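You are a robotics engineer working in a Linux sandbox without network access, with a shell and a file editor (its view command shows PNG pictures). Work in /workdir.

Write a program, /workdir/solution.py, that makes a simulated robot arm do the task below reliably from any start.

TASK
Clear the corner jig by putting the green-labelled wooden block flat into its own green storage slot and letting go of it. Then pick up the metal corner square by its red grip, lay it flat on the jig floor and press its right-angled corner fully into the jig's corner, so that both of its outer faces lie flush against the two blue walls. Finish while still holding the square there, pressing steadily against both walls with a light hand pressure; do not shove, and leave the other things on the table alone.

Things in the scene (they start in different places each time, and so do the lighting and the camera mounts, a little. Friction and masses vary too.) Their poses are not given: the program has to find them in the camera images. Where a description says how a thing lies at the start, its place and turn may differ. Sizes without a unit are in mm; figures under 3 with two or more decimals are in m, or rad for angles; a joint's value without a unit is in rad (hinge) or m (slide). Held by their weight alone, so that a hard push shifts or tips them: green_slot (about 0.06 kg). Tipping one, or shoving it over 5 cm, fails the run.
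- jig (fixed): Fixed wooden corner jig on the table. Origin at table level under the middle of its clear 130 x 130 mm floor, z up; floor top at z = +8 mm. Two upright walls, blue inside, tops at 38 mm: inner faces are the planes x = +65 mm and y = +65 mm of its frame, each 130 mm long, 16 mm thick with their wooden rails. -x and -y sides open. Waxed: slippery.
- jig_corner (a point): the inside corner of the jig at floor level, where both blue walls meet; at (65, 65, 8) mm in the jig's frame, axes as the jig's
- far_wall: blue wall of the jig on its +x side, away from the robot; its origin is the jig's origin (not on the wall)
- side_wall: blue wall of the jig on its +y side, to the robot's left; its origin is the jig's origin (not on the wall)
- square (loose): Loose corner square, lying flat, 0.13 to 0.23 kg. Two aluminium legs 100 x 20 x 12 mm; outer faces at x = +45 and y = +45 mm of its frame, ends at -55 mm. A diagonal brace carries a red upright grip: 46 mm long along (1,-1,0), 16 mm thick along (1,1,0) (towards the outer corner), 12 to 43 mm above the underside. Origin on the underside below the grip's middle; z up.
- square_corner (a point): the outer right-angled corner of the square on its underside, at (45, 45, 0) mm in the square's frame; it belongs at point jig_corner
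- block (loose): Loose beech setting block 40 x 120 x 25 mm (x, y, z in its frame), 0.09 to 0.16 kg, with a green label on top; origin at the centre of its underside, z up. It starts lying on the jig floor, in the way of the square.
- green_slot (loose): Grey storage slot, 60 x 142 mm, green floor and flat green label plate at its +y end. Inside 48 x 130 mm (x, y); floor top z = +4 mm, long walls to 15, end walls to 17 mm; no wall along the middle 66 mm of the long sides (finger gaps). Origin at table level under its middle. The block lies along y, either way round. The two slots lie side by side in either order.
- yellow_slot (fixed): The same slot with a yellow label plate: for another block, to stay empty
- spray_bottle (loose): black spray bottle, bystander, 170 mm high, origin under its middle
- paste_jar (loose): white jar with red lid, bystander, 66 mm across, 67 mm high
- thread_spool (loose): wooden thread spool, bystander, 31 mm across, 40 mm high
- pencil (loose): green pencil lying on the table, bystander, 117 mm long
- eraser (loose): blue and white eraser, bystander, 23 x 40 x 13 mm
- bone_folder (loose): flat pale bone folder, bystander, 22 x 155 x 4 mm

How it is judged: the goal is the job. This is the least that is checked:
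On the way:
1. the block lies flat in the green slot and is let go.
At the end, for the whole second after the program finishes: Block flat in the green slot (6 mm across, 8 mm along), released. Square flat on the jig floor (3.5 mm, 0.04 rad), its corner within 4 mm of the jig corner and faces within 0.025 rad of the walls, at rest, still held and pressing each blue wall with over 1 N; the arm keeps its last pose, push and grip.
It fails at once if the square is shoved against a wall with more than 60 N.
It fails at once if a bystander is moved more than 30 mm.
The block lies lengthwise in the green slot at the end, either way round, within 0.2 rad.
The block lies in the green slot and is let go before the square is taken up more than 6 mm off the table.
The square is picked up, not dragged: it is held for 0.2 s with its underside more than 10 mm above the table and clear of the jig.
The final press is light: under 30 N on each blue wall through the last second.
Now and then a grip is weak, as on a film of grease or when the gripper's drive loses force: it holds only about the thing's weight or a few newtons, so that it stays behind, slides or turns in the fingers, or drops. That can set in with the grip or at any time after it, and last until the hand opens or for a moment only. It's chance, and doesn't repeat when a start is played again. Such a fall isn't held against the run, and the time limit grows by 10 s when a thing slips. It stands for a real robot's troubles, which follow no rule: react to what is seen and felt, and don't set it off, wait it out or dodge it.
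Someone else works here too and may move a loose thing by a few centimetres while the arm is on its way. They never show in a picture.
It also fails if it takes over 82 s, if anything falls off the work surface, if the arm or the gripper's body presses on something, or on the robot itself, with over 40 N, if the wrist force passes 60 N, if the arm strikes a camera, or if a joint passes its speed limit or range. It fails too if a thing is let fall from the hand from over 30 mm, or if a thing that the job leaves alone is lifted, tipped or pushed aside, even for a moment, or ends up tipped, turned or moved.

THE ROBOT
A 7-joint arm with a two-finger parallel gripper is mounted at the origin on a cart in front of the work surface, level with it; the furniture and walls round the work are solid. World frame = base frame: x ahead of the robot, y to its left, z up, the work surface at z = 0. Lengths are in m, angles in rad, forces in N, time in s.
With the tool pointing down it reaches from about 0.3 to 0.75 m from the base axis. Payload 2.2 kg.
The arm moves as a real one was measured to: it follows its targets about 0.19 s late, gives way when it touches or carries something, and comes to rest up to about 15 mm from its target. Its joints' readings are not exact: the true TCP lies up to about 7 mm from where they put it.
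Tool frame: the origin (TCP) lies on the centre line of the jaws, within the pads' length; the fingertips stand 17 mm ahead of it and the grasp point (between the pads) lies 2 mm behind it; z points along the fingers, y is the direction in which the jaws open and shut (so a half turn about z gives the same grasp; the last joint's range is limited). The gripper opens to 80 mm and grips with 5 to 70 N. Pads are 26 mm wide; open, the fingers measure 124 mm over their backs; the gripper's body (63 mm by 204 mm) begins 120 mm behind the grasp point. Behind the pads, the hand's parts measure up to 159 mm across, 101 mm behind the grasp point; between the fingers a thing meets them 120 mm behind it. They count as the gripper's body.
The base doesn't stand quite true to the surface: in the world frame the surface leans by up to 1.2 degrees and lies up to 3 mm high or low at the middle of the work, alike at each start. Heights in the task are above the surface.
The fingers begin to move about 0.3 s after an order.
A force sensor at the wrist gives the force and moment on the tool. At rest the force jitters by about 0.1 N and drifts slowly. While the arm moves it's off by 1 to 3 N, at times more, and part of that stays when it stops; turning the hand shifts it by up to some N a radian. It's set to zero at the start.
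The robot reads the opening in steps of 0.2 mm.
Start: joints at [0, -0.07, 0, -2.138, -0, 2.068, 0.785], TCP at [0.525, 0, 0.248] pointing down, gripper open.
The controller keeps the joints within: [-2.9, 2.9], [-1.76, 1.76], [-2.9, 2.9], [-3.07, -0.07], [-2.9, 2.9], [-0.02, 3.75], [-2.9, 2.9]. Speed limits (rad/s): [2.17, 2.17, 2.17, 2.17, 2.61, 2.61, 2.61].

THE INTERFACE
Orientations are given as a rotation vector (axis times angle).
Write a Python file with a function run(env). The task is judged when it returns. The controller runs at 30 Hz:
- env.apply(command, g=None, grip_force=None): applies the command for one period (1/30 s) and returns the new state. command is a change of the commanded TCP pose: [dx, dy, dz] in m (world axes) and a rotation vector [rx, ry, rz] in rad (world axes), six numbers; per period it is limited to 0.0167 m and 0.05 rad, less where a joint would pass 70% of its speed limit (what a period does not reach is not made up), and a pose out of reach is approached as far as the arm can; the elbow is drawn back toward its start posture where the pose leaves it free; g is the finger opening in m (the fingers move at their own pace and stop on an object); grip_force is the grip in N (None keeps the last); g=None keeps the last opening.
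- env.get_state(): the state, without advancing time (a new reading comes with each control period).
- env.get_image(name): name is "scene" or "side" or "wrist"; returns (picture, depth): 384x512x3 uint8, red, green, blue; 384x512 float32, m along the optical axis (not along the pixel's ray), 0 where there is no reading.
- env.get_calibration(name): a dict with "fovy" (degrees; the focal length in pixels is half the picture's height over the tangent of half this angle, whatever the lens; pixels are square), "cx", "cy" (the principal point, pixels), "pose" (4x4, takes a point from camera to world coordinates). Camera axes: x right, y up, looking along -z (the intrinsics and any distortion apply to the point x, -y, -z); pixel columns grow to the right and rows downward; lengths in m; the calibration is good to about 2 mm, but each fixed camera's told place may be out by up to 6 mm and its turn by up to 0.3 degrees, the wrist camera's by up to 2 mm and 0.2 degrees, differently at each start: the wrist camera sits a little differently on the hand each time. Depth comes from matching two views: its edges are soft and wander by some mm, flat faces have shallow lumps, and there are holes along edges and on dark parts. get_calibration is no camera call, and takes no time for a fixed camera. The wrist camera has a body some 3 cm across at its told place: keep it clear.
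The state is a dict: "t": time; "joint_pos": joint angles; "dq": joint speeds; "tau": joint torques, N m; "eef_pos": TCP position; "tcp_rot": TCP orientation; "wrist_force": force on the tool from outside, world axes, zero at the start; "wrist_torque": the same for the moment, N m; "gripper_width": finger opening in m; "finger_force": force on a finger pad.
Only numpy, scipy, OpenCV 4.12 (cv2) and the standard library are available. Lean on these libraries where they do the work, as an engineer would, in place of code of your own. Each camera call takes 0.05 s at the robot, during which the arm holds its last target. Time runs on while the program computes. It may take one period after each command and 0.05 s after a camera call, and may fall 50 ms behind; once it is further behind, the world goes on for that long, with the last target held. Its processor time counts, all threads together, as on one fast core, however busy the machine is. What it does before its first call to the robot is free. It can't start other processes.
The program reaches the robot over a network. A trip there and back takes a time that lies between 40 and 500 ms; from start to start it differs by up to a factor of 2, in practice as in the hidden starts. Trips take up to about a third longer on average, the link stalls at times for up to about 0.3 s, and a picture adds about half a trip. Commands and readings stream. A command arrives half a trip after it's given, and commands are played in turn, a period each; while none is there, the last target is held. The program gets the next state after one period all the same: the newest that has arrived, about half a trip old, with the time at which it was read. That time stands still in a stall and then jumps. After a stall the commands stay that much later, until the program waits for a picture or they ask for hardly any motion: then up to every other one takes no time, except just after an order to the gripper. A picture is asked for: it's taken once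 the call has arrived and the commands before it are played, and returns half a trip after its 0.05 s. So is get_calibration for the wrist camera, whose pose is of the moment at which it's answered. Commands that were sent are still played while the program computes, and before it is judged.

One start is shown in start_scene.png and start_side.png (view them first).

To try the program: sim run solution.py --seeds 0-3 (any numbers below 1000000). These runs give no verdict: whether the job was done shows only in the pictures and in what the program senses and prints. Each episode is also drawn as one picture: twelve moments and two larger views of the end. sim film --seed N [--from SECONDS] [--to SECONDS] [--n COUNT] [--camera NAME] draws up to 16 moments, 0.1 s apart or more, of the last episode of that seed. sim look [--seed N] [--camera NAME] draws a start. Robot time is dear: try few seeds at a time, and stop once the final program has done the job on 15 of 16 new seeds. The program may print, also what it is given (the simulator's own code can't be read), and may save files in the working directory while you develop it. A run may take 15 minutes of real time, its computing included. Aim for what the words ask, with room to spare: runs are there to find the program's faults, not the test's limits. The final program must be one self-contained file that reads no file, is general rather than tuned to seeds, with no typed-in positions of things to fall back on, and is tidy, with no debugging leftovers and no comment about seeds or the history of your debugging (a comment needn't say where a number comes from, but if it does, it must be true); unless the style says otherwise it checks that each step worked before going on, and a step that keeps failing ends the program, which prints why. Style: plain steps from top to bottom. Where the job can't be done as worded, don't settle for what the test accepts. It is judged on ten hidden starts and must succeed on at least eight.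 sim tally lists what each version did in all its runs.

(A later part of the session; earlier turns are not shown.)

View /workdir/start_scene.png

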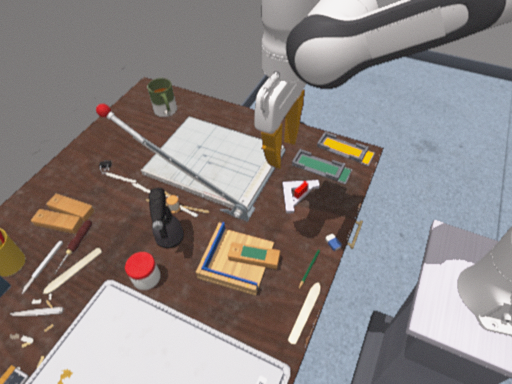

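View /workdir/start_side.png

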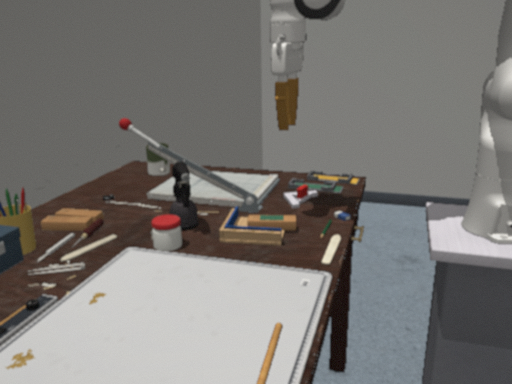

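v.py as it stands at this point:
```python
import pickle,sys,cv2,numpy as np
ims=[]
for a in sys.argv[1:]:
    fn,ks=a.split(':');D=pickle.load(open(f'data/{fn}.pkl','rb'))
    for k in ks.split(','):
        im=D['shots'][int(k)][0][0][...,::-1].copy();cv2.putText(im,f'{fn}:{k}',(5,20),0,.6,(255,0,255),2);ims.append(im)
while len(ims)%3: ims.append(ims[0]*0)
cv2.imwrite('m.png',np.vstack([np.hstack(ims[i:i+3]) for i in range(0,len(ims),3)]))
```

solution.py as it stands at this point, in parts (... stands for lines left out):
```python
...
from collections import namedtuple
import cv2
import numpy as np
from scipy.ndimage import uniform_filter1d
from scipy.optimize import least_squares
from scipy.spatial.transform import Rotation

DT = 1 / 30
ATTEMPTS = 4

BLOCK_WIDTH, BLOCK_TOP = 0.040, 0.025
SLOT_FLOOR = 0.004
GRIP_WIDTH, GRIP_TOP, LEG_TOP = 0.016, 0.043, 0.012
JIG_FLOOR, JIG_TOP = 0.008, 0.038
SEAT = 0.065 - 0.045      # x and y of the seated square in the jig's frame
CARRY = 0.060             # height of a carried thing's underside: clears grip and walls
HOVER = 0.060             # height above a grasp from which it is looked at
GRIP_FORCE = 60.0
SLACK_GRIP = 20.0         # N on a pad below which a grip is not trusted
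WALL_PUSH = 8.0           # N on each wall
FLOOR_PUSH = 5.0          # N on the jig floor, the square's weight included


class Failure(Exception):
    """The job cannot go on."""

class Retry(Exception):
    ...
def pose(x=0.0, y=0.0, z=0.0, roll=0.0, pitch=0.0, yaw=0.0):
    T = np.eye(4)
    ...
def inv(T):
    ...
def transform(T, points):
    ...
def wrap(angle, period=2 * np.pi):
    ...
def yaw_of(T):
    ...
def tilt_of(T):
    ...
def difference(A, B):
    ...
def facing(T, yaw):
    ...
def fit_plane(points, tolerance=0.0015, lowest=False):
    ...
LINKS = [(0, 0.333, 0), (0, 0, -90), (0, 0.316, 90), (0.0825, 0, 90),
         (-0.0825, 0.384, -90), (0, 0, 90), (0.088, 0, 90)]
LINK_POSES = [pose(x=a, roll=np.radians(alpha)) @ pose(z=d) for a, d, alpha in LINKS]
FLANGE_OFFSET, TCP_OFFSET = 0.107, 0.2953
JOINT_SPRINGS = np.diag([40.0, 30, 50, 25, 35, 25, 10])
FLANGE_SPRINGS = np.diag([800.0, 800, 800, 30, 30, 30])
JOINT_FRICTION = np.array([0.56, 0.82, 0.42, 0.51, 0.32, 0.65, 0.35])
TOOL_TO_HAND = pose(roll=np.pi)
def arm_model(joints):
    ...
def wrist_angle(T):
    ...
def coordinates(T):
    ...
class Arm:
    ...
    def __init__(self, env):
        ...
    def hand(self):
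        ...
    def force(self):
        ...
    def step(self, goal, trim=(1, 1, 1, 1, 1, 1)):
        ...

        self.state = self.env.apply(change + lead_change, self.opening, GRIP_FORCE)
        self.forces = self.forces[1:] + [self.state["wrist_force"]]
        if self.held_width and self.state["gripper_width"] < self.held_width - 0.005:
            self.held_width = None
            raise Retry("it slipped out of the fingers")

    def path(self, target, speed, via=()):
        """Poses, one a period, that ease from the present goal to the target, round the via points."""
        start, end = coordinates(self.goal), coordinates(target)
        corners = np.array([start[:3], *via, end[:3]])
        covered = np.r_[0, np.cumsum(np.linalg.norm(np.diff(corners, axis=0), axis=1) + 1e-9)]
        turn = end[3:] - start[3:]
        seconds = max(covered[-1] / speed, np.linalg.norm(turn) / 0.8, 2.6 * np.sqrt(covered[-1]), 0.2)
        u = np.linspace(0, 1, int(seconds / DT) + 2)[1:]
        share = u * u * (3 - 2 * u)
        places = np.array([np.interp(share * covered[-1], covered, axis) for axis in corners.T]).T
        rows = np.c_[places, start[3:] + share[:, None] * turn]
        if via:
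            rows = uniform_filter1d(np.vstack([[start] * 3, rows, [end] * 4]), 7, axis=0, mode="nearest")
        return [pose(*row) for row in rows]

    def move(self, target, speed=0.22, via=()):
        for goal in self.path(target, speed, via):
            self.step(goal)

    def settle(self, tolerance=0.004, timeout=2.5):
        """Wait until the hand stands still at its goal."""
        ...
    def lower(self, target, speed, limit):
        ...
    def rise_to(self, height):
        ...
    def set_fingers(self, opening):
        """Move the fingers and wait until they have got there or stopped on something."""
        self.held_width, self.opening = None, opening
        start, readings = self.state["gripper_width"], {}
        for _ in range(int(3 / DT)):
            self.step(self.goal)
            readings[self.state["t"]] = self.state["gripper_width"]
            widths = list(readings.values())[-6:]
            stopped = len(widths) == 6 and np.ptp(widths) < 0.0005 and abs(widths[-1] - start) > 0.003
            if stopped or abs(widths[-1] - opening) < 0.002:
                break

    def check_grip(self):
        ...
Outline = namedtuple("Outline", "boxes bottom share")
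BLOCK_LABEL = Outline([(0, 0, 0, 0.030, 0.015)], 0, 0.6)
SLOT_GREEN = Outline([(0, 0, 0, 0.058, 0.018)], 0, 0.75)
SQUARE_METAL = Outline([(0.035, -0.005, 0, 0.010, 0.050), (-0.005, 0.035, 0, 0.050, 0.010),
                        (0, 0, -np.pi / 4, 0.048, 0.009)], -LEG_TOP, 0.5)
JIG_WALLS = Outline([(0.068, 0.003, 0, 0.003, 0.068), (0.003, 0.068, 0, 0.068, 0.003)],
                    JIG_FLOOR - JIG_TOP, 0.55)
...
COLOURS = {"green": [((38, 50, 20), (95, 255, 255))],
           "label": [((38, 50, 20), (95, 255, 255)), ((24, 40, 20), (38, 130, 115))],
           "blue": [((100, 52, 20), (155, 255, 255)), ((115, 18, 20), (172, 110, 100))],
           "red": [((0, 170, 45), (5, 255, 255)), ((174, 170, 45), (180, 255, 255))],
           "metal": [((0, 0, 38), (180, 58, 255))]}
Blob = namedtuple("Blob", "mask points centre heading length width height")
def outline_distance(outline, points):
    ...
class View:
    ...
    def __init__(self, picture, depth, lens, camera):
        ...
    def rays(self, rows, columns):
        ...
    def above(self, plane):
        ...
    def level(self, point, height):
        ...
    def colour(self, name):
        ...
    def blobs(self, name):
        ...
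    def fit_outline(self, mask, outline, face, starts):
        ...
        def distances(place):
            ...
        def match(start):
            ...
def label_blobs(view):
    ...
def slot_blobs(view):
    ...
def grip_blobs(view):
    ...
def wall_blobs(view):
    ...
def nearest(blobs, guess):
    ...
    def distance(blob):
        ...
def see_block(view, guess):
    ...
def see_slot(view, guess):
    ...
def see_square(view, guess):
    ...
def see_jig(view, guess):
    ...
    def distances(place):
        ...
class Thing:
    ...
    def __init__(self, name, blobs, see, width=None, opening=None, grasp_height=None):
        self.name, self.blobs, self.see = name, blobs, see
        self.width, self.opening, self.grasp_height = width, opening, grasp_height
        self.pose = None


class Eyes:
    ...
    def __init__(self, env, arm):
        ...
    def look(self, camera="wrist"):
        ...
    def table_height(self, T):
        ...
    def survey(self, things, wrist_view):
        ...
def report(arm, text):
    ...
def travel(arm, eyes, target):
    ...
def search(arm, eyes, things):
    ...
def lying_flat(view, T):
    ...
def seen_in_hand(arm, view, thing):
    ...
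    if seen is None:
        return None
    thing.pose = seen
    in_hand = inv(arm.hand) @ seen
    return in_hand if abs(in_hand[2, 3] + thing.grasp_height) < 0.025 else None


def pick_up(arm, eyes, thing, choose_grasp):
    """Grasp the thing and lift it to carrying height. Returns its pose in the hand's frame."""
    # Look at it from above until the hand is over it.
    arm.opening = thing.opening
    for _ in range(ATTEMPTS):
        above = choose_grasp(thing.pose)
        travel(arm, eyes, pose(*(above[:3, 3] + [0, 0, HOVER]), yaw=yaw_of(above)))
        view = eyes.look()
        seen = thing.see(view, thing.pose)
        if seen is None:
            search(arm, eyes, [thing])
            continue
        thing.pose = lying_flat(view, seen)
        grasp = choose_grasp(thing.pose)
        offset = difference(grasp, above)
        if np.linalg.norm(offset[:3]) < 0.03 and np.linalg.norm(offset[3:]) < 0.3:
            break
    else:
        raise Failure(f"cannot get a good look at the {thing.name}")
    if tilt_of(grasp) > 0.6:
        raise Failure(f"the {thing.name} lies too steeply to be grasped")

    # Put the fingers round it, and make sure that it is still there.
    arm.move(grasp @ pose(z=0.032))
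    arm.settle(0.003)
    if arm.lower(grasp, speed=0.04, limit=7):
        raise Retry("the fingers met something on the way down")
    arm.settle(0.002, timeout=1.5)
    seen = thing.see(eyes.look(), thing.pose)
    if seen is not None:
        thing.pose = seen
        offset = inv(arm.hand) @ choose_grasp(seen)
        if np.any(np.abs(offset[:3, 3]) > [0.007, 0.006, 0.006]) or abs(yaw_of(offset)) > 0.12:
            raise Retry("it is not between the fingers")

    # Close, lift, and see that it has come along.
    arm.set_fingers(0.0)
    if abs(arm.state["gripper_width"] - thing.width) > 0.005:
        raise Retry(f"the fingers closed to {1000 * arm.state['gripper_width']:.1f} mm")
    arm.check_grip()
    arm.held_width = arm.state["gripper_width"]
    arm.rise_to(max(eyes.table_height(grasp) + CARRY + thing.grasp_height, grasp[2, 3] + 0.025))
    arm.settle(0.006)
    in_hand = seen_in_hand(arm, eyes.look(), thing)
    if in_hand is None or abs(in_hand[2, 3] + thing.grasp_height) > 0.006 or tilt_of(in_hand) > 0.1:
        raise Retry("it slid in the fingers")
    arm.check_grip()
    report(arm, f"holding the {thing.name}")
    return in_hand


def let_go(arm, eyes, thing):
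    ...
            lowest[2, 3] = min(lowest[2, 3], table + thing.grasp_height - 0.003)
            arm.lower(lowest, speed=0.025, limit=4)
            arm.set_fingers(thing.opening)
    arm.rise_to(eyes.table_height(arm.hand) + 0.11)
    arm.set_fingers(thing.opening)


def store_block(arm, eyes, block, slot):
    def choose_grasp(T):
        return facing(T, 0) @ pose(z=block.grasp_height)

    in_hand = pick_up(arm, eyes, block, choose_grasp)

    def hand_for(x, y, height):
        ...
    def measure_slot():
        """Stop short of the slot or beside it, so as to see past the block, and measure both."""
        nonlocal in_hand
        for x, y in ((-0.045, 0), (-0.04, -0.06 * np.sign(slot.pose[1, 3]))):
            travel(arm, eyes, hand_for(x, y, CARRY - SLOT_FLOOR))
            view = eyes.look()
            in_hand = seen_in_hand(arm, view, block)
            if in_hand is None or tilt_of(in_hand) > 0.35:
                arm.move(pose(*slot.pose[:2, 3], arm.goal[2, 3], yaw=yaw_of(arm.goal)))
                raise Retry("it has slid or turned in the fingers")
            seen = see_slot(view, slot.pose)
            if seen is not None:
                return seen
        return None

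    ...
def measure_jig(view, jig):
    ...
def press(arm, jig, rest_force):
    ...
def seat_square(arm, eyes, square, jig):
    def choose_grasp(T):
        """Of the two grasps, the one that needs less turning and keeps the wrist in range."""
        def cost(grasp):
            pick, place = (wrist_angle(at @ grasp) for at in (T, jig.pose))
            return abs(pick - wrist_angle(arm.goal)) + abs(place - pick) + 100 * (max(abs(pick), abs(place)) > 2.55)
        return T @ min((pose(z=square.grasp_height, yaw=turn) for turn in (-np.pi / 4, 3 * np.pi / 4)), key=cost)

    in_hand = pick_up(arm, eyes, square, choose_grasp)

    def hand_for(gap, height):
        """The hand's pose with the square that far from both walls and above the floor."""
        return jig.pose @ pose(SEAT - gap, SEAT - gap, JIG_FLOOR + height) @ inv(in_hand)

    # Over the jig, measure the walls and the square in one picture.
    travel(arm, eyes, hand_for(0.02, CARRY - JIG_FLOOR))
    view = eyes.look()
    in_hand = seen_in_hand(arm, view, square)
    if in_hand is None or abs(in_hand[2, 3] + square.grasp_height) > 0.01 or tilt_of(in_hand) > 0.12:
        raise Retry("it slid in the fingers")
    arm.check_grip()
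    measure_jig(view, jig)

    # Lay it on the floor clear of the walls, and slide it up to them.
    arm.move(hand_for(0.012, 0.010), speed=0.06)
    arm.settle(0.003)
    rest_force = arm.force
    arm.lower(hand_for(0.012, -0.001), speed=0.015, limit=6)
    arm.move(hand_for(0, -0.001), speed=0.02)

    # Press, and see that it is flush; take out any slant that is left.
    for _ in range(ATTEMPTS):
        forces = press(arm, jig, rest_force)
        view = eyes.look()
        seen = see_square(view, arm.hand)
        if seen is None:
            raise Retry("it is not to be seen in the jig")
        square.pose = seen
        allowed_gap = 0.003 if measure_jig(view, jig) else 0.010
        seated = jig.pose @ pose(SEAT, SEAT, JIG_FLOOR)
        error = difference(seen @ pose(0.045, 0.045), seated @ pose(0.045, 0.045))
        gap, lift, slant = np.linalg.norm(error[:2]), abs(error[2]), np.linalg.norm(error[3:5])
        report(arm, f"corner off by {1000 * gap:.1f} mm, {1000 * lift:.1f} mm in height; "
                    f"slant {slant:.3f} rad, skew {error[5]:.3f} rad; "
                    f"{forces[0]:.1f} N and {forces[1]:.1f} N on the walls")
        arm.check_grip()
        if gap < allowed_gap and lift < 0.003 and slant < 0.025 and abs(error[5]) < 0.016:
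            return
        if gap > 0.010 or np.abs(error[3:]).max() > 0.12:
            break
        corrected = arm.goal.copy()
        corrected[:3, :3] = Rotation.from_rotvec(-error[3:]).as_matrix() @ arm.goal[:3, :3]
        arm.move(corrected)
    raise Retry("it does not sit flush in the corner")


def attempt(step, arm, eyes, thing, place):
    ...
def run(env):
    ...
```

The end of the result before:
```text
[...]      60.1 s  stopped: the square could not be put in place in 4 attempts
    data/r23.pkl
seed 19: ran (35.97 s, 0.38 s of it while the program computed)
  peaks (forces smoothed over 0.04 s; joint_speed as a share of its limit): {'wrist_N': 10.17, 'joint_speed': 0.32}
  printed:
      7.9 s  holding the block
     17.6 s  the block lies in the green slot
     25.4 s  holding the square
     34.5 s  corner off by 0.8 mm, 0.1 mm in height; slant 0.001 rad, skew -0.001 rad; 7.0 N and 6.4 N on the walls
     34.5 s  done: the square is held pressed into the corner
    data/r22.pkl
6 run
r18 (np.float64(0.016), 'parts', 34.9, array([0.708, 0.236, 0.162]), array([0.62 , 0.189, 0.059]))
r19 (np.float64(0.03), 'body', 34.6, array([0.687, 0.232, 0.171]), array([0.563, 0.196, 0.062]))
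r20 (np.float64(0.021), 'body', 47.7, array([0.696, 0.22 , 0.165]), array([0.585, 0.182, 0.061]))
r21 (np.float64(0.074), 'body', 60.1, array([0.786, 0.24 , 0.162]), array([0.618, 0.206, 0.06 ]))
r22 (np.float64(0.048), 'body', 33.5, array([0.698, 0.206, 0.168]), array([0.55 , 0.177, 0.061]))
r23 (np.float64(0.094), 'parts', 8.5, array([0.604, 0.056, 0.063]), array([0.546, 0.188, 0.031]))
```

```bash
cd /workdir; python3 - <<'E'
s=open('solution.py').read()
def rep(a,b):
    global s
    assert s.count(a)==1,a
    s=s.replace(a,b)
def between(a,b,new):
    global s
    i=s.index(a);j=s.index(b,i);s=s[:i]+new+s[j:]
between("def pick_up(","def store_block",'''def between_fingers(arm, grasp):
    offset = inv(arm.hand) @ grasp
    return np.all(np.abs(offset[:3, 3]) < [0.007, 0.006, 0.004]) and abs(yaw_of(offset)) < 0.12 and tilt_of(offset) < 0.06


def reach_for(arm, eyes, thing, choose_grasp):
    """Put the open fingers round the thing."""
    # Look at it from above until the hand is over it.
    arm.opening = thing.opening
    arm.rise_to(choose_grasp(thing.pose)[2, 3] + 0.045)
    for _ in range(ATTEMPTS):
        above = choose_grasp(thing.pose)
        travel(arm, eyes, pose(*(above[:3, 3] + [0, 0, HOVER]), yaw=yaw_of(above)))
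        view = eyes.look()
        seen = thing.see(view, thing.pose)
        if seen is None:
            search(arm, eyes, [thing])
            continue
        thing.pose = lying_flat(view, seen)
        grasp = choose_grasp(thing.pose)
        offset = difference(grasp, above)
        if np.linalg.norm(offset[:2]) < 0.03 and abs(offset[5]) < 0.3:
            break
    else:
        raise Failure(f"cannot get a good look at the {thing.name}")
    if tilt_of(grasp) > 0.6:
        raise Failure(f"the {thing.name} lies too steeply to be grasped")

    # Go down, and make sure that it is still there.
    arm.move(grasp @ pose(z=0.028))
    arm.settle(0.003)
    if arm.lower(grasp, speed=0.04, limit=7):
        raise Retry("the fingers met something on the way down")
    arm.settle(0.002, timeout=1.5)
    seen = thing.see(eyes.look(), thing.pose)
    if seen is not None:
        thing.pose = seen
    if not between_fingers(arm, choose_grasp(thing.pose)):
        raise Retry("it is not between the fingers")


def pick_up(arm, eyes, thing, choose_grasp):
    """Grasp the thing and lift it to carrying height. Returns its pose in the hand's frame."""
    if not between_fingers(arm, choose_grasp(thing.pose)):
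        reach_for(arm, eyes, thing, choose_grasp)

    # Close; the fingers give by some millimetres under the grip.
    thing.support = thing.pose[2, 3]
    arm.set_fingers(0.0)
    width = arm.state["gripper_width"]
    if not -0.009 < width - thing.width < 0.004:
        raise Retry(f"the fingers closed to {1000 * width:.1f} mm")
    arm.held_width = width

    # Lift, and see that it has come along.
    rise = max(eyes.table_height(thing.pose) + CARRY - thing.support, 0.025)
    for goal in arm.path(pose(z=rise) @ arm.goal):
        arm.check_grip()
        arm.step(goal)
    arm.settle(0.006)
    in_hand = seen_in_hand(arm, eyes.look(), thing)
    if in_hand is None or abs(in_hand[2, 3] + thing.grasp_height) > 0.007 or tilt_of(in_hand) > 0.1:
        raise Retry("it slid in the fingers")
    arm.check_grip()
    report(arm, f"holding the {thing.name}")
    return in_hand


def let_go(arm, eyes, thing):
    """Set down whatever is still in the fingers and open them, ready to take it afresh."""
    arm.held_width, arm.push = None, np.zeros(3)
    if arm.opening > 0:
        return
    # A dropped thing is sought where the hand is now, from high enough to clear what it may lie on.
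    thing.pose = pose(*arm.hand[:2, 3], eyes.table_height(arm.hand) + 0.03, yaw=yaw_of(thing.pose))
    arm.settle(0.01, timeout=1.0)
    if arm.state["gripper_width"] > EMPTY_WIDTH:
        down = arm.goal.copy()
        down[2, 3] = thing.support + thing.grasp_height - 0.001
        arm.lower(down, speed=0.04, limit=4)
    else:
        arm.rise_to(thing.pose[2, 3] + thing.grasp_height + 0.045)
    arm.set_fingers(thing.opening)
    arm.settle(0.004, timeout=1.0)
    seen = thing.see(eyes.look(), thing.pose)
    if seen is not None:
        thing.pose = seen
    else:
        arm.rise_to(thing.pose[2, 3] + thing.grasp_height + 0.045)


''')
rep("    def path(self, target, speed, via=()):","    def path(self, target, speed=SPEED, via=()):")
rep("def move(self, target, speed=0.22,","def move(self, target, speed=SPEED,")
rep("ATTEMPTS = 4\n","ATTEMPTS = 5\nSPEED = 0.22              # m/s, on average over a move\n")
rep("WALL_PUSH = 8.0 ","EMPTY_WIDTH = 0.005       # fingers closed further than this hold nothing\nWALL_PUSH = 8.0 ")
rep("        self.pose = None\n","        self.pose = None\n        self.support = None     # while it is held: world z of what it would be set down on\n")
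rep('''            travel(arm, eyes, hand_for(x, y, CARRY - SLOT_FLOOR))
''','''            travel(arm, eyes, hand_for(x, y, CARRY - SLOT_FLOOR))
            block.support = eyes.table_height(slot.pose) + SLOT_FLOOR
''')
rep('''    travel(arm, eyes, hand_for(0.02, CARRY - JIG_FLOOR))
''','''    travel(arm, eyes, hand_for(0.02, CARRY - JIG_FLOOR))
    square.support = jig.pose[2, 3] + JIG_FLOOR
''')
open('solution.py','w').write(s)
E
sed -n '/^def report/,$p' solution.py
```

```text
def report(arm, text):
    print(f"{arm.state['t']:5.1f} s  {text}")


def travel(arm, eyes, target):
    """Go over to the target at a safe height, keeping to the robot's side of tall things."""
    start, end = arm.goal[:3, 3], target[:3, 3]
    via = []
    if end[2] > start[2] + 0.02:
        via.append([start[0], start[1], end[2]])
    if abs(end[1] - start[1]) > 0.06:
        low, high = sorted([start[1], end[1]])
        beside = eyes.tall[(eyes.tall[:, 1] > low - 0.03) & (eyes.tall[:, 1] < high + 0.03)]
        lane = max(beside[:, 0].min(initial=np.inf) - 0.10, 0.40)
        via += [[min(x, lane), y, max(z, end[2])] for x, y, z in (start, end)]
    arm.move(target, via=via)
    arm.settle()


def search(arm, eyes, things):
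    """Look for things from high up, from several places if need be."""
    report(arm, "searching for the " + " and the ".join(thing.name for thing in things))
    arm.rise_to(arm.home[2, 3])
    for place in (arm.goal, pose(-0.08, -0.12) @ arm.home, pose(-0.08, 0.12) @ arm.home):
        arm.move(place)
        arm.settle()
        things = eyes.survey(things, eyes.look())
        if not things:
            return
    raise Failure("cannot find the " + " or the ".join(thing.name for thing in things))


def lying_flat(view, T):
    """T made parallel to the table if it nearly is: the table's slope is the better known."""
    on_table = inv(view.table) @ T
    return view.table @ pose(*on_table[:3, 3], yaw=yaw_of(on_table)) if tilt_of(on_table) < 0.04 else T


def seen_in_hand(arm, view, thing):
    """The pose of the held thing in the hand's frame, or None if it is not to be seen there."""
    seen = thing.see(view, arm.hand)
    if seen is None:
        return None
    thing.pose = seen
    in_hand = inv(arm.hand) @ seen
    return in_hand if abs(in_hand[2, 3] + thing.grasp_height) < 0.025 else None


def between_fingers(arm, grasp):
    offset = inv(arm.hand) @ grasp
    return np.all(np.abs(offset[:3, 3]) < [0.007, 0.006, 0.004]) and abs(yaw_of(offset)) < 0.12 and tilt_of(offset) < 0.06


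def reach_for(arm, eyes, thing, choose_grasp):
    """Put the open fingers round the thing."""
    # Look at it from above until the hand is over it.
    arm.opening = thing.opening
    arm.rise_to(choose_grasp(thing.pose)[2, 3] + 0.045)
    for _ in range(ATTEMPTS):
        above = choose_grasp(thing.pose)
        travel(arm, eyes, pose(*(above[:3, 3] + [0, 0, HOVER]), yaw=yaw_of(above)))
        view = eyes.look()
        seen = thing.see(view, thing.pose)
        if seen is None:
            search(arm, eyes, [thing])
            continue
        thing.pose = lying_flat(view, seen)
        grasp = choose_grasp(thing.pose)
        offset = difference(grasp, above)
        if np.linalg.norm(offset[:2]) < 0.03 and abs(offset[5]) < 0.3:
            break
    else:
        raise Failure(f"cannot get a good look at the {thing.name}")
    if tilt_of(grasp) > 0.6:
        raise Failure(f"the {thing.name} lies too steeply to be grasped")

    # Go down, and make sure that it is still there.
    arm.move(grasp @ pose(z=0.028))
    arm.settle(0.003)
    if arm.lower(grasp, speed=0.04, limit=7):
        raise Retry("the fingers met something on the way down")
    arm.settle(0.002, timeout=1.5)
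    seen = thing.see(eyes.look(), thing.pose)
    if seen is not None:
        thing.pose = seen
    if not between_fingers(arm, choose_grasp(thing.pose)):
        raise Retry("it is not between the fingers")


def pick_up(arm, eyes, thing, choose_grasp):
    """Grasp the thing and lift it to carrying height. Returns its pose in the hand's frame."""
    if not between_fingers(arm, choose_grasp(thing.pose)):
        reach_for(arm, eyes, thing, choose_grasp)

    # Close; the fingers give by some millimetres under the grip.
    thing.support = thing.pose[2, 3]
    arm.set_fingers(0.0)
    width = arm.state["gripper_width"]
    if not -0.009 < width - thing.width < 0.004:
        raise Retry(f"the fingers closed to {1000 * width:.1f} mm")
    arm.held_width = width

    # Lift, and see that it has come along.
    rise = max(eyes.table_height(thing.pose) + CARRY - thing.support, 0.025)
    for goal in arm.path(pose(z=rise) @ arm.goal):
        arm.check_grip()
        arm.step(goal)
    arm.settle(0.006)
    in_hand = seen_in_hand(arm, eyes.look(), thing)
    if in_hand is None or abs(in_hand[2, 3] + thing.grasp_height) > 0.007 or tilt_of(in_hand) > 0.1:
        raise Retry("it slid in the fingers")
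    arm.check_grip()
    report(arm, f"holding the {thing.name}")
    return in_hand


def let_go(arm, eyes, thing):
    """Set down whatever is still in the fingers and open them, ready to take it afresh."""
    arm.held_width, arm.push = None, np.zeros(3)
    if arm.opening > 0:
        return
    # A dropped thing is sought where the hand is now, from high enough to clear what it may lie on.
    thing.pose = pose(*arm.hand[:2, 3], eyes.table_height(arm.hand) + 0.03, yaw=yaw_of(thing.pose))
    arm.settle(0.01, timeout=1.0)
    if arm.state["gripper_width"] > EMPTY_WIDTH:
        down = arm.goal.copy()
        down[2, 3] = thing.support + thing.grasp_height - 0.001
        arm.lower(down, speed=0.04, limit=4)
    else:
        arm.rise_to(thing.pose[2, 3] + thing.grasp_height + 0.045)
    arm.set_fingers(thing.opening)
    arm.settle(0.004, timeout=1.0)
    seen = thing.see(eyes.look(), thing.pose)
    if seen is not None:
        thing.pose = seen
    else:
        arm.rise_to(thing.pose[2, 3] + thing.grasp_height + 0.045)


def store_block(arm, eyes, block, slot):
    def choose_grasp(T):
        return facing(T, 0) @ pose(z=block.grasp_height)

    in_hand = pick_up(arm, eyes, block, choose_grasp)

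    def hand_for(x, y, height):
        """The hand's pose with the block at that place over the slot's floor."""
        return facing(slot.pose, 0) @ pose(x, y, height) @ inv(facing(in_hand, 0))

    def measure_slot():
        """Stop short of the slot or beside it, so as to see past the block, and measure both."""
        nonlocal in_hand
        for x, y in ((-0.045, 0), (-0.04, -0.06 * np.sign(slot.pose[1, 3]))):
            travel(arm, eyes, hand_for(x, y, CARRY - SLOT_FLOOR))
            block.support = eyes.table_height(slot.pose) + SLOT_FLOOR
            view = eyes.look()
            in_hand = seen_in_hand(arm, view, block)
            if in_hand is None or tilt_of(in_hand) > 0.35:
                arm.move(pose(*slot.pose[:2, 3], arm.goal[2, 3], yaw=yaw_of(arm.goal)))
                raise Retry("it has slid or turned in the fingers")
            seen = see_slot(view, slot.pose)
            if seen is not None:
                return seen
        return None

    for _ in range(ATTEMPTS):
        # Measure the slot until it is found where it was expected.
        expected, seen = slot.pose, measure_slot()
        if seen is None:
            search(arm, eyes, [slot])
            continue
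        slot.pose = seen
        offset = inv(expected) @ seen
        if np.linalg.norm(offset[:2, 3]) > 0.015 or abs(yaw_of(offset)) > 0.1:
            continue

        # Line the block up just over the walls and lower it to the floor.
        arm.move(hand_for(0, 0, 0.024))
        arm.settle(0.0012, timeout=3.0)
        arm.lower(hand_for(0, 0, -0.003), speed=0.022, limit=6)
        arm.settle(0.01, timeout=1.0)
        if arm.hand[2, 3] - hand_for(0, 0, 0)[2, 3] < 0.005:
            break
        report(arm, "the block came down on the slot's wall")
    else:
        raise Failure("cannot get the block into the green slot")

    # Let go, rise, and see how it lies.
    arm.set_fingers(block.opening)
    arm.rise_to(arm.goal[2, 3] + HOVER)
    arm.settle(0.006)
    view = eyes.look()
    block.pose = slot.pose
    seen = see_block(view, slot.pose)
    if seen is None:
        raise Retry("it is not to be seen in the slot")
    block.pose = seen
    x, y, _ = (inv(slot.pose) @ seen)[:3, 3]
    on_table = inv(view.table) @ seen
    if abs(x) > 0.008 or abs(y) > 0.006 or abs(on_table[2, 3] - SLOT_FLOOR) > 0.003 or tilt_of(on_table) > 0.04:
        raise Retry("it does not lie flat in the slot")
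    report(arm, "the block lies in the green slot")


def measure_jig(view, jig):
    """Refine the jig's pose and say if that worked. It is fixed, so an older measurement will do."""
    seen = see_jig(view, jig.pose)
    if seen is not None:
        jig.pose = seen
    return seen is not None


def press(arm, jig, rest_force):
    """Work the square into the corner until the walls and the floor feel the wanted forces."""
    axes = jig.pose[:3, :3]
    wanted = np.array([WALL_PUSH, WALL_PUSH, -FLOOR_PUSH])
    keep_level = (0, 0, 0, 1, 1, 0)
    start, good = arm.goal, 0
    for i in range(int(7 / DT)):
        error = wanted - axes.T @ (rest_force - arm.force)
        if np.abs(error).max() > 18 or np.linalg.norm(difference(arm.goal, start)[:3]) > 0.02:
            break
        arm.push = arm.push + (axes @ wanted - arm.push) * 0.12
        creep = np.clip(error, -8, 8) * (0.011 / arm.lag * DT if i > arm.lag + 10 else 0)
        arm.step(pose(*(axes @ creep)) @ arm.goal, trim=keep_level)
        arm.check_grip()
        level = np.abs(difference(arm.goal, arm.hand)[3:5]).max() < 0.008
        good = good + 1 if level and np.abs(error).max() < 2 else 0
        if good > arm.lag:
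            return wanted - error
    raise Retry("the forces on the walls do not settle")


def seat_square(arm, eyes, square, jig):
    def choose_grasp(T):
        """Of the two grasps, the one that needs less turning and keeps the wrist in range."""
        def cost(grasp):
            pick, place = (wrist_angle(at @ grasp) for at in (T, jig.pose))
            return abs(pick - wrist_angle(arm.goal)) + abs(place - pick) + 100 * (max(abs(pick), abs(place)) > 2.55)
        return T @ min((pose(z=square.grasp_height, yaw=turn) for turn in (-np.pi / 4, 3 * np.pi / 4)), key=cost)

    in_hand = pick_up(arm, eyes, square, choose_grasp)

    def hand_for(gap, height):
        """The hand's pose with the square that far from both walls and above the floor."""
        return jig.pose @ pose(SEAT - gap, SEAT - gap, JIG_FLOOR + height) @ inv(in_hand)

    # Over the jig, measure the walls and the square in one picture.
    travel(arm, eyes, hand_for(0.02, CARRY - JIG_FLOOR))
    square.support = jig.pose[2, 3] + JIG_FLOOR
    view = eyes.look()
    in_hand = seen_in_hand(arm, view, square)
    if in_hand is None or abs(in_hand[2, 3] + square.grasp_height) > 0.01 or tilt_of(in_hand) > 0.12:
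        raise Retry("it slid in the fingers")
    arm.check_grip()
    measure_jig(view, jig)

    # Lay it on the floor clear of the walls, and slide it up to them.
    arm.move(hand_for(0.012, 0.010), speed=0.06)
    arm.settle(0.003)
    rest_force = arm.force
    arm.lower(hand_for(0.012, -0.001), speed=0.015, limit=6)
    arm.move(hand_for(0, -0.001), speed=0.02)

    # Press, and see that it is flush; take out any slant that is left.
    for _ in range(ATTEMPTS):
        forces = press(arm, jig, rest_force)
        view = eyes.look()
        seen = see_square(view, arm.hand)
        if seen is None:
            raise Retry("it is not to be seen in the jig")
        square.pose = seen
        allowed_gap = 0.003 if measure_jig(view, jig) else 0.010
        seated = jig.pose @ pose(SEAT, SEAT, JIG_FLOOR)
        error = difference(seen @ pose(0.045, 0.045), seated @ pose(0.045, 0.045))
        gap, lift, slant = np.linalg.norm(error[:2]), abs(error[2]), np.linalg.norm(error[3:5])
        report(arm, f"corner off by {1000 * gap:.1f} mm, {1000 * lift:.1f} mm in height; "
                    f"slant {slant:.3f} rad, skew {error[5]:.3f} rad; "
                    f"{forces[0]:.1f} N and {forces[1]:.1f} N on the walls")
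        arm.check_grip()
        if gap < allowed_gap and lift < 0.003 and slant < 0.025 and abs(error[5]) < 0.016:
            return
        if gap > 0.010 or np.abs(error[3:]).max() > 0.12:
            break
        corrected = arm.goal.copy()
        corrected[:3, :3] = Rotation.from_rotvec(-error[3:]).as_matrix() @ arm.goal[:3, :3]
        arm.move(corrected)
    raise Retry("it does not sit flush in the corner")


def attempt(step, arm, eyes, thing, place):
    """Do a step, taking the thing afresh whenever the step does not work."""
    for _ in range(ATTEMPTS):
        try:
            return step(arm, eyes, thing, place)
        except Retry as reason:
            report(arm, f"{thing.name}: {reason}")
            let_go(arm, eyes, thing)
    raise Failure(f"the {thing.name} could not be put in place in {ATTEMPTS} attempts")


def run(env):
    arm = Arm(env)
    eyes = Eyes(env, arm)
    block = Thing("block", label_blobs, see_block, BLOCK_WIDTH, opening=0.056, grasp_height=0.023)
    # The square is held high on its grip, so that in the jig the gripper's body is above the bottle.
    square = Thing("square", grip_blobs, see_square, GRIP_WIDTH, opening=0.050, grasp_height=0.044)
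    slot = Thing("green slot", slot_blobs, see_slot)
    jig = Thing("jig", wall_blobs, see_jig)
    try:
        missing = eyes.survey([block, square, slot, jig], eyes.first_view)
        if missing:
            search(arm, eyes, missing)
        attempt(store_block, arm, eyes, block, slot)
        attempt(seat_square, arm, eyes, square, jig)
        report(arm, "done: the square is held pressed into the corner")
    except Failure as reason:
        report(arm, f"stopped: {reason}")
```

```bash
cd /workdir; python3 - <<'E'
s=open('solution.py').read()
def rep(a,b):
    global s
    assert s.count(a)==1,a
    s=s.replace(a,b)
rep('''        self.held_width, self.opening = None, opening
        start, readings''','''        new_order = opening != self.opening
        self.held_width, self.opening = None, opening
        start, readings''')
rep('''            stopped = len(widths) == 6 and np.ptp(widths) < 0.0005 and abs(widths[-1] - start) > 0.003
            if stopped or''','''            begun = not new_order or abs(widths[-1] - start) > 0.003
            if begun and len(widths) == 6 and np.ptp(widths) < 0.0005 or''')
rep('''    arm.settle(0.01, timeout=1.0)
    if arm.state["gripper_width"] > EMPTY''','''    arm.set_fingers(0.0)
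    arm.settle(0.01, timeout=1.0)
    if arm.state["gripper_width"] > EMPTY''')
open('solution.py','w').write(s)
E
cat > inj1.py <<'E'

_r2=run
def run(env):
    global see_slot
    g=see_slot;n=[0]
    def bad(v,guess):
        r=g(v,guess)
        if r is not None and v.camera[2,3]<.3:
            n[0]+=1
            if n[0]<=2 and not bad.done: r=r@pose(0.0,0.012) if n[0]==1 else r; 
        return r
    bad.done=False
    see_slot=bad
    ap=env.apply;c=[0]
    class E:
        def __getattr__(s,k): return getattr(env,k)
        def apply(s,cmd,g=None,f=None):
            st=env.get_state()
            if np.linalg.norm(st['wrist_force'][:2])>7 and st['eef_pos'][1]>.1 and c[0]==0: c[0]=1
            if c[0]==1 and g>0: c[0]=2
            return ap(cmd,g,5 if c[0]==1 else f)
    _r2(E())
E
cat > inj2.py <<'E'

_r2=run
def run(env):
    c={};
    class E:
        def __getattr__(s,k): return getattr(env,k)
        def apply(s,cmd,g=None,f=None):
            st=env.get_state();w=st['gripper_width'];y=st['eef_pos'][1]
            if g==0 and 'b' not in c and .03<w<.04 and y<.08: c['b']=6
            if g==0 and 's' not in c and .007<w<.016 and y>.02 and st['finger_force']>30: c['s']=4
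            for k in c:
                if c[k]>0: c[k]-=1; g=.05 if k=='b' else .025
            return env.apply(cmd,g,f)
    _r2(E())
E
cat solution.py hook.py inj1.py > dev1.py;cat solution.py hook.py inj2.py > dev2.py; sim run dev1.py --seeds 18-19 > o1.txt; sim run dev2.py --seeds 20-21 > o2.txt; grep -h -v -E "^       " o1.txt o2.txt
```

```text
seed 18: ran (47.33 s, 0.43 s of it while the program computed)
  peaks (forces smoothed over 0.04 s; joint_speed as a share of its limit): {'wrist_N': 10.17, 'joint_speed': 0.27}; upsets: ['green_slot was moved 35 mm at 9.2 s']
  printed:
      7.8 s  holding the block
     18.7 s  the block lies in the green slot
     25.5 s  holding the square
     33.2 s  square: the grip has gone slack
     37.6 s  holding the square
     45.9 s  corner off by 0.9 mm, 0.2 mm in height; slant 0.002 rad, skew -0.003 rad; 6.9 N and 6.4 N on the walls
     45.9 s  done: the square is held pressed into the corner
    data/r24.pkl
seed 19: ran (51.27 s, 0.52 s of it while the program computed)
  peaks (forces smoothed over 0.04 s; joint_speed as a share of its limit): {'wrist_N': 10.11, 'joint_speed': 0.32}
  printed:
      7.8 s  holding the block
     14.6 s  the block came down on the slot's wall
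     22.7 s  the block lies in the green slot
     30.3 s  holding the square
     37.3 s  square: the grip has gone slack
     42.0 s  holding the square
     49.7 s  corner off by 0.8 mm, 0.1 mm in height; slant 0.001 rad, skew -0.001 rad; 6.6 N and 6.5 N on the walls
     49.7 s  done: the square is held pressed into the corner
    data/r25.pkl
seed 18 drawn, picture: /workdir/pics/film_26_18.png
seed 19 drawn, picture: /workdir/pics/film_26_19.png
2 run
seed 20: ran (23.22 s, 0.14 s of it while the program computed)
  peaks (forces smoothed over 0.04 s; joint_speed as a share of its limit): {'wrist_N': 2.21, 'joint_speed': 0.21}; upsets: ['green_slot was moved 26 mm at 10.1 s']
  printed:
      8.6 s  holding the block
     10.5 s  block: it slipped out of the fingers
     14.9 s  searching for the block
     21.8 s  stopped: cannot find the block
    data/r27.pkl
seed 21: ran (22.46 s, 0.16 s of it while the program computed)
  peaks (forces smoothed over 0.04 s; joint_speed as a share of its limit): {'wrist_N': 2.13, 'joint_speed': 0.34}
  printed:
      7.5 s  holding the block
      9.5 s  block: it slipped out of the fingers
     13.8 s  searching for the block
     21.1 s  stopped: cannot find the block
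    data/r26.pkl
seed 20 drawn, picture: /workdir/pics/film_28_20.png
seed 21 drawn, picture: /workdir/pics/film_28_21.png
2 run
```

```bash
cd /workdir; python3 v.py r27:4,5,6,7 r26:3,4,5,6,7; grep -E "^     " o2.txt | cut -c1-150 | head -40; sim film --seed 21 --from 8.6 --to 10.4 --n 12
```

View /workdir/m.png

```text
       look 0 wrist 0.68 lag 14 err [-0.0, -0.0, -0.0, -0.0, 0.0, -0.0] F [-0.1, 0.1, 0.0] w 0.0806 0.0
           see_block [503.9, 174.8, 15.8, -6.1, 6.2, 201.4] inhand [-21.9, 174.8, -232.8, -5.9, 7.5, 201.4]
           see_square None inhand None
           see_jig [528.6, 196.9, 7.4, -6.2, 6.6, 2.5] inhand [2.8, 196.9, -241.3, -6.1, 7.9, 2.5]
       look 1 scene 0.98 lag 14 err [0.0, -0.0, -0.0, -0.0, 0.0, -0.0] F [-0.1, 0.1, 0.0] w 0.0806 0.0
       look 2 wrist 3.91 lag 14 err [-1.7, -0.7, -0.0, -3.9, 2.0, -0.9] F [-0.4, -0.2, 0.1] w 0.0559 0.0
           see_block [503.9, 180.7, 17.4, 1.1, 4.4, 207.6] inhand [-1.0, 5.0, -81.5, -2.3, 7.2, 5.3]
       look 3 wrist 6.48 lag 14 err [-1.7, 0.0, 0.2, 3.1, -0.6, -1.2] F [-0.3, -0.1, 0.1] w 0.0559 0.0
           see_block [503.5, 181.7, 17.1, 3.1, 4.0, 206.4] inhand [-1.9, 1.5, -23.1, 6.2, -0.6, -2.4]
       look 4 wrist 8.6 lag 14 err [-0.9, 1.5, 1.2, 4.5, 7.6, 1.0] F [-0.6, 0.0, -1.3] w 0.0375 60.0
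           see_block [503.1, 178.9, 66.9, -2.8, -4.6, 203.8] inhand [-1.9, 0.2, -22.9, 3.5, -1.4, -2.9]
      8.6 s  holding the block
     10.5 s  block: it slipped out of the fingers
       look 5 wrist 13.23 lag 14 err [-2.2, 0.1, 1.1, -2.3, 1.3, 1.7] F [-0.1, 0.0, -0.1] w 0.0559 0.0
           see_block None inhand None
       look 6 wrist 14.93 lag 14 err [0.7, -2.7, -0.1, -6.1, -5.4, 10.3] F [-0.3, -0.2, -0.1] w 0.0559 0.0
           see_block None inhand None
     14.9 s  searching for the block
       look 7 wrist 16.5 lag 14 err [1.2, -2.7, -2.7, -1.0, 7.6, 3.0] F [-0.3, 0.0, -0.2] w 0.0559 0.0
       look 8 scene 16.72 lag 14 err [1.3, -2.6, -2.1, -1.0, 6.4, 2.8] F [-0.3, 0.0, -0.2] w 0.0559 0.0
       look 9 side 16.93 lag 14 err [1.3, -2.6, -2.0, -1.1, 6.2, 2.8] F [-0.3, 0.0, -0.2] w 0.0559 0.0
       look 10 wrist 18.7 lag 14 err [2.4, 3.5, -0.4, 8.8, -10.5, -8.0] F [0.1, -0.0, -0.1] w 0.0559 0.0
       look 11 scene 18.9 lag 14 err [2.2, 3.2, -0.2, 8.8, -10.1, -5.8] F [0.1, -0.0, -0.1] w 0.0559 0.0
       look 12 side 19.12 lag 14 err [2.2, 3.1, -0.2, 8.8, -10.1, -5.4] F [0.1, -0.0, -0.1] w 0.0559 0.0
       look 13 wrist 21.4 lag 14 err [2.8, -0.5, 0.4, -10.9, -5.1, 4.4] F [0.1, -0.1, -0.1] w 0.0559 0.0
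       look 14 scene 21.61 lag 14 err [2.3, -1.5, 0.7, -12.9, -4.1, 4.7] F [0.1, -0.1, -0.1] w 0.0559 0.0
       look 15 side 21.82 lag 14 err [2.3, -1.5, 0.7, -13.1, -4.1, 4.9] F [0.1, -0.1, -0.1] w 0.0559 0.0
     21.8 s  stopped: cannot find the block
       look 0 wrist 0.59 lag 13 err [0.0, 0.0, 0.0, 0.0, -0.0, 0.0] F [0.1, -0.1, -0.1] w 0.0806 0.0
           see_block [520.5, 177.4, 14.2, -9.4, 2.2, -321.6] inhand [-5.3, 177.4, -234.4, -9.9, 3.5, -321.6]
           see_square [498.4, -77.5, 8.3, 7.4, -1.6, 3069.1] inhand [-27.4, -77.5, -240.3, 7.5, -2.9, 3069.1]
           see_slot [527.8, -296.4, 14.2, -8.8, 4.6, 27.1] inhand [2.0, -296.4, -234.4, -8.8, 5.9, 27.1]
           see_jig [537.0, 174.0, 5.9, -9.6, 2.8, -166.8] inhand [11.2, 174.0, -242.7, -9.8, 4.1, -166.8]
       look 1 wrist 2.95 lag 13 err [0.9, 0.3, 1.3, -1.5, -1.5, -1.5] F [0.0, -0.2, -0.0] w 0.0559 0.0
           see_block [520.3, 183.3, 16.5, -1.6, -0.0, -316.7] inhand [-1.1, 5.8, -79.4, -2.6, -2.0, 3.5]
       look 2 wrist 5.47 lag 13 err [-0.8, 0.4, 0.2, 3.5, 0.6, -0.8] F [0.2, 0.0, 0.1] w 0.0559 0.0
           see_block [519.8, 184.1, 16.4, -6.2, 1.5, -313.2] inhand [-1.7, 0.8, -22.9, 2.0, 3.2, 2.6]
       look 3 wrist 7.53 lag 13 err [-1.5, 0.4, 1.2, 1.4, 6.7, 0.2] F [0.3, 0.0, -1.3] w 0.0375 60.0
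           see_block [520.3, 183.5, 64.8, -2.2, -3.7, -318.1] inhand [-1.8, 0.0, -22.9, 2.0, 3.1, -1.2]
      7.5 s  holding the block
picture: /workdir/pics/part_0_21.png
```

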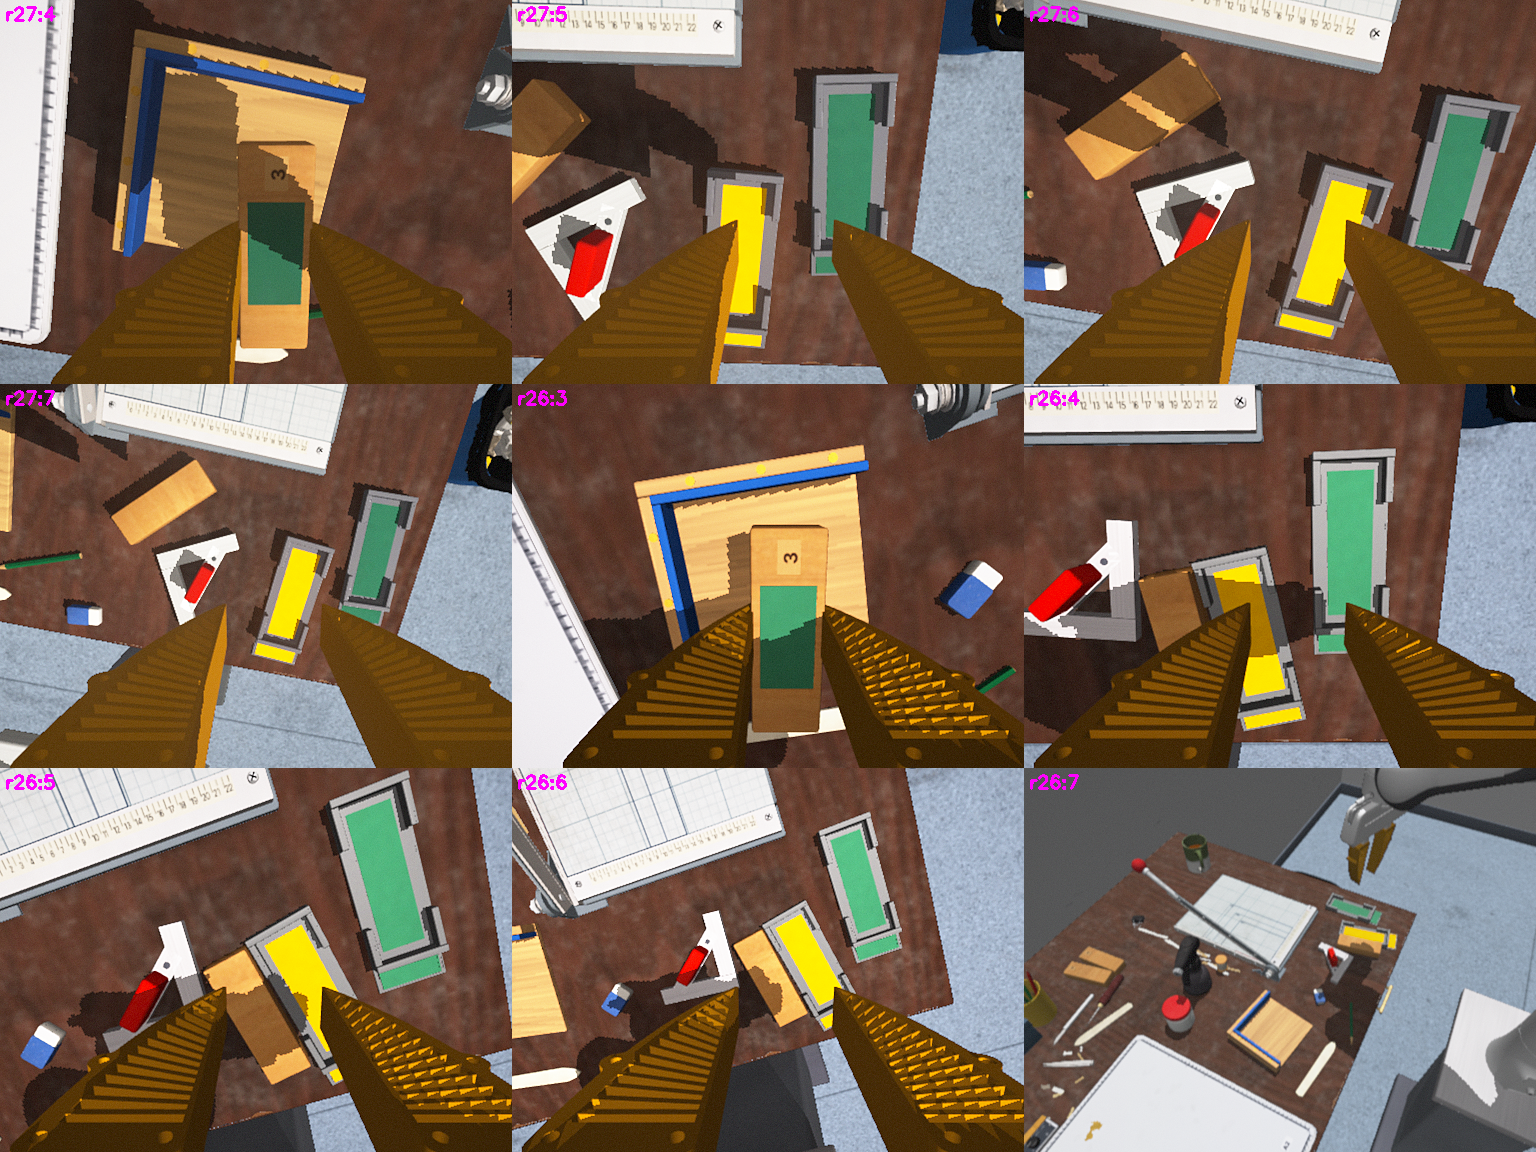

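```bash
cd /workdir; python3 - <<'E'
import pickle,numpy as np
n=0
for i in range(2,28):
    D=pickle.load(open(f'data/r{i}.pkl','rb'));S=[l[2] for l in D['log']]
    t=np.array([s['t'] for s in S]);f=np.array([s['finger_force'] for s in S]);w=np.array([s['gripper_width'] for s in S])
    on=f>1;k=0
    while k<len(t):
        if on[k]:
            j=k
            while j<len(t) and on[j:j+3].any():j+=1
            ff=f[k+3:j-4];low=np.nonzero(ff<55)[0];n+=1
            if len(low)>1:print(i,'grasp at %.1f dur %.1f w %.1f'%(t[k],t[j-1]-t[k],w[k+3]*1000),'weak from +%.2f to +%.2f'%(t[k+3+low[0]]-t[k],t[k+3+low[-1]]-t[k]),'force',np.median(ff[low]).round(1))
            k=j
        k+=1
print(n)
E
grep -h -B3 -A6 "block: the grip" o.txt | cut -c1-160
```

```text
2 grasp at 6.3 dur 8.5 w 37.5 weak from +8.22 to +8.38 force 20.0
2 grasp at 22.3 dur 15.6 w 13.7 weak from +15.30 to +15.47 force 20.0
2 grasp at 43.7 dur 11.4 w 13.7 weak from +11.09 to +11.26 force 20.0
2 grasp at 60.7 dur 10.9 w 13.7 weak from +10.55 to +10.73 force 20.0
3 grasp at 7.0 dur 11.4 w 37.5 weak from +11.02 to +11.22 force 20.0
3 grasp at 27.6 dur 14.3 w 13.7 weak from +14.04 to +14.21 force 20.0
3 grasp at 49.2 dur 11.6 w 13.7 weak from +11.32 to +11.48 force 20.0
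3 grasp at 68.0 dur 12.3 w 13.7 weak from +12.04 to +12.20 force 20.0
4 grasp at 5.8 dur 8.9 w 37.5 weak from +8.61 to +8.81 force 20.0
5 grasp at 6.4 dur 8.1 w 37.5 weak from +7.75 to +7.95 force 20.0
5 grasp at 21.7 dur 0.8 w 13.7 weak from +0.20 to +0.67 force 6.1
6 grasp at 6.3 dur 10.4 w 37.5 weak from +10.13 to +10.31 force 20.0
6 grasp at 24.2 dur 0.8 w 13.7 weak from +0.20 to +0.67 force 4.4
7 grasp at 7.0 dur 10.7 w 37.5 weak from +0.20 to +10.53 force 33.7
7 grasp at 24.6 dur 7.5 w 35.9 weak from +7.23 to +7.40 force 20.0
7 grasp at 39.2 dur 7.6 w 35.9 weak from +7.31 to +7.51 force 20.0
8 grasp at 7.2 dur 9.8 w 37.5 weak from +9.48 to +9.66 force 20.0
9 grasp at 6.9 dur 9.5 w 37.5 weak from +0.53 to +9.41 force 20.0
11 grasp at 7.1 dur 8.9 w 37.5 weak from +7.68 to +8.74 force 15.5
12 grasp at 25.5 dur 12.7 w 13.7 weak from +2.89 to +2.96 force 13.8
20 grasp at 6.8 dur 5.7 w 37.5 weak from +0.19 to +5.56 force 17.3
21 grasp at 6.9 dur 5.3 w 37.4 weak from +1.64 to +5.17 force 18.7
21 grasp at 12.4 dur 0.4 w 55.6 weak from +0.10 to +0.22 force 1.6
23 grasp at 6.4 dur 2.5 w 37.4 weak from +0.20 to +2.33 force 4.4
23 grasp at 31.7 dur 0.9 w 10.6 weak from +0.20 to +0.80 force 27.5
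24 grasp at 24.0 dur 10.7 w 13.2 weak from +9.16 to +10.33 force 5.0
25 grasp at 28.7 dur 10.1 w 13.4 weak from +8.55 to +9.78 force 5.0
67
           see_block [538.8, 150.2, 16.1, -2.1, 4.5, -243.0] inhand [-1.6, 0.6, -23.2, 3.7, 0.5, -0.9]
       look 3 wrist 8.24 lag 14 err [-0.4, 0.6, 1.2, 1.1, 6.2, 0.0] F [0.2, -0.1, -1.0] w 0.0382 17.3
           see_block [538.3, 151.3, 64.7, 1.1, -1.9, -239.1] inhand [-1.6, 2.0, -23.1, 3.1, -0.5, 3.4]
      8.2 s  block: the grip has gone slack
       look 4 wrist 13.63 lag 14 err [-0.7, -0.4, 3.7, -0.6, 3.3, -0.1] F [0.1, -0.3, 0.0] w 0.0559 0.0
           see_block [538.9, 150.7, 16.2, -7.6, 3.9, -243.1] inhand [-1.7, 0.8, -99.0, -9.0, 7.0, -4.2]
       look 5 wrist 17.3 lag 14 err [0.1, -0.0, -1.1, -0.1, -0.6, 0.3] F [0.3, -0.2, 0.4] w 0.0559 0.0
           see_block [538.4, 152.0, 16.2, -2.0, 4.4, -245.0] inhand [-0.6, 1.1, -24.2, -0.0, -0.3, -1.6]
       look 6 wrist 19.46 lag 14 err [-1.1, 0.1, 1.4, -0.4, 5.5, 0.5] F [0.1, -0.0, -1.0] w 0.0356 60.0
           see_block [539.7, 152.8, 63.2, 2.3, -0.5, -241.1] inhand [-0.9, 2.0, -24.3, 2.7, 0.6, 2.4]
--
           see_block [576.3, 163.9, 16.7, -3.9, 3.3, 86.3] inhand [-1.6, 1.9, -23.1, 6.4, 0.7, -4.6]
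       look 3 wrist 8.5 lag 15 err [-0.8, 0.1, 0.9, 0.0, 6.3, 3.3] F [0.1, -0.1, -1.1] w 0.038 18.7
           see_block [575.8, 163.1, 66.5, -0.6, -4.6, 78.9] inhand [-1.6, 0.6, -23.2, 5.5, -0.9, -4.9]
      8.5 s  block: the grip has gone slack
       look 4 wrist 14.01 lag 15 err [0.3, -0.7, 3.4, -1.4, 4.5, -2.2] F [0.1, -0.1, 0.1] w 0.0559 0.0
           see_block [574.4, 161.2, 17.2, -3.7, 3.1, 85.0] inhand [-3.2, -2.2, -100.0, -4.7, 7.6, 3.9]
       look 5 wrist 17.97 lag 15 err [1.2, -0.1, -1.5, -1.4, -1.7, 2.1] F [0.0, 0.0, 0.1] w 0.0559 0.0
           see_block [574.3, 162.7, 16.8, -4.5, 1.6, 85.2] inhand [1.2, 1.3, -25.0, -1.8, -2.6, 2.4]
       look 6 wrist 20.26 lag 15 err [-2.9, -1.1, 1.8, -2.4, 5.4, 1.0] F [0.2, 0.1, -0.9] w 0.0353 60.0
           see_block [578.4, 162.9, 63.7, -5.3, -4.5, 88.8] inhand [1.0, 0.5, -25.1, -3.0, -1.6, 4.8]
--
           see_block [546.0, 187.7, 17.6, -3.3, 1.2, -137.0] inhand [-2.6, 5.4, -80.2, -9.0, 3.5, 5.1]
       look 2 wrist 5.77 lag 13 err [-1.2, 0.5, 0.2, 4.5, 0.4, -2.3] F [0.2, -0.2, 0.1] w 0.0559 0.0
           see_block [545.4, 188.9, 17.4, -2.7, 0.9, -133.6] inhand [-2.1, 1.6, -23.0, 4.9, 1.4, 1.1]
      6.8 s  block: the grip has gone slack
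       look 3 wrist 10.07 lag 13 err [-1.0, 0.5, 2.8, 0.9, 4.3, 0.2] F [-0.0, 0.2, 0.1] w 0.0559 0.0
           see_block [546.1, 185.9, 17.8, -3.5, 1.0, -139.5] inhand [-2.6, -1.2, -100.1, -3.2, 5.4, -5.7]
       look 4 wrist 13.82 lag 13 err [0.2, 0.1, -2.0, 0.4, -0.4, -0.3] F [0.1, 0.0, 0.1] w 0.0559 0.0
           see_block [545.4, 187.5, 17.4, -3.2, 0.3, -142.0] inhand [-0.8, 1.6, -25.4, -0.3, -0.9, -2.7]
       look 5 wrist 15.9 lag 13 err [-1.9, -0.4, 1.5, -1.5, 5.0, 2.2] F [0.2, 0.1, -1.1] w 0.035 60.0
           see_block [547.0, 186.4, 63.8, -3.9, -3.6, -141.9] inhand [-1.1, -0.2, -25.5, -3.6, 0.3, -0.2]
```

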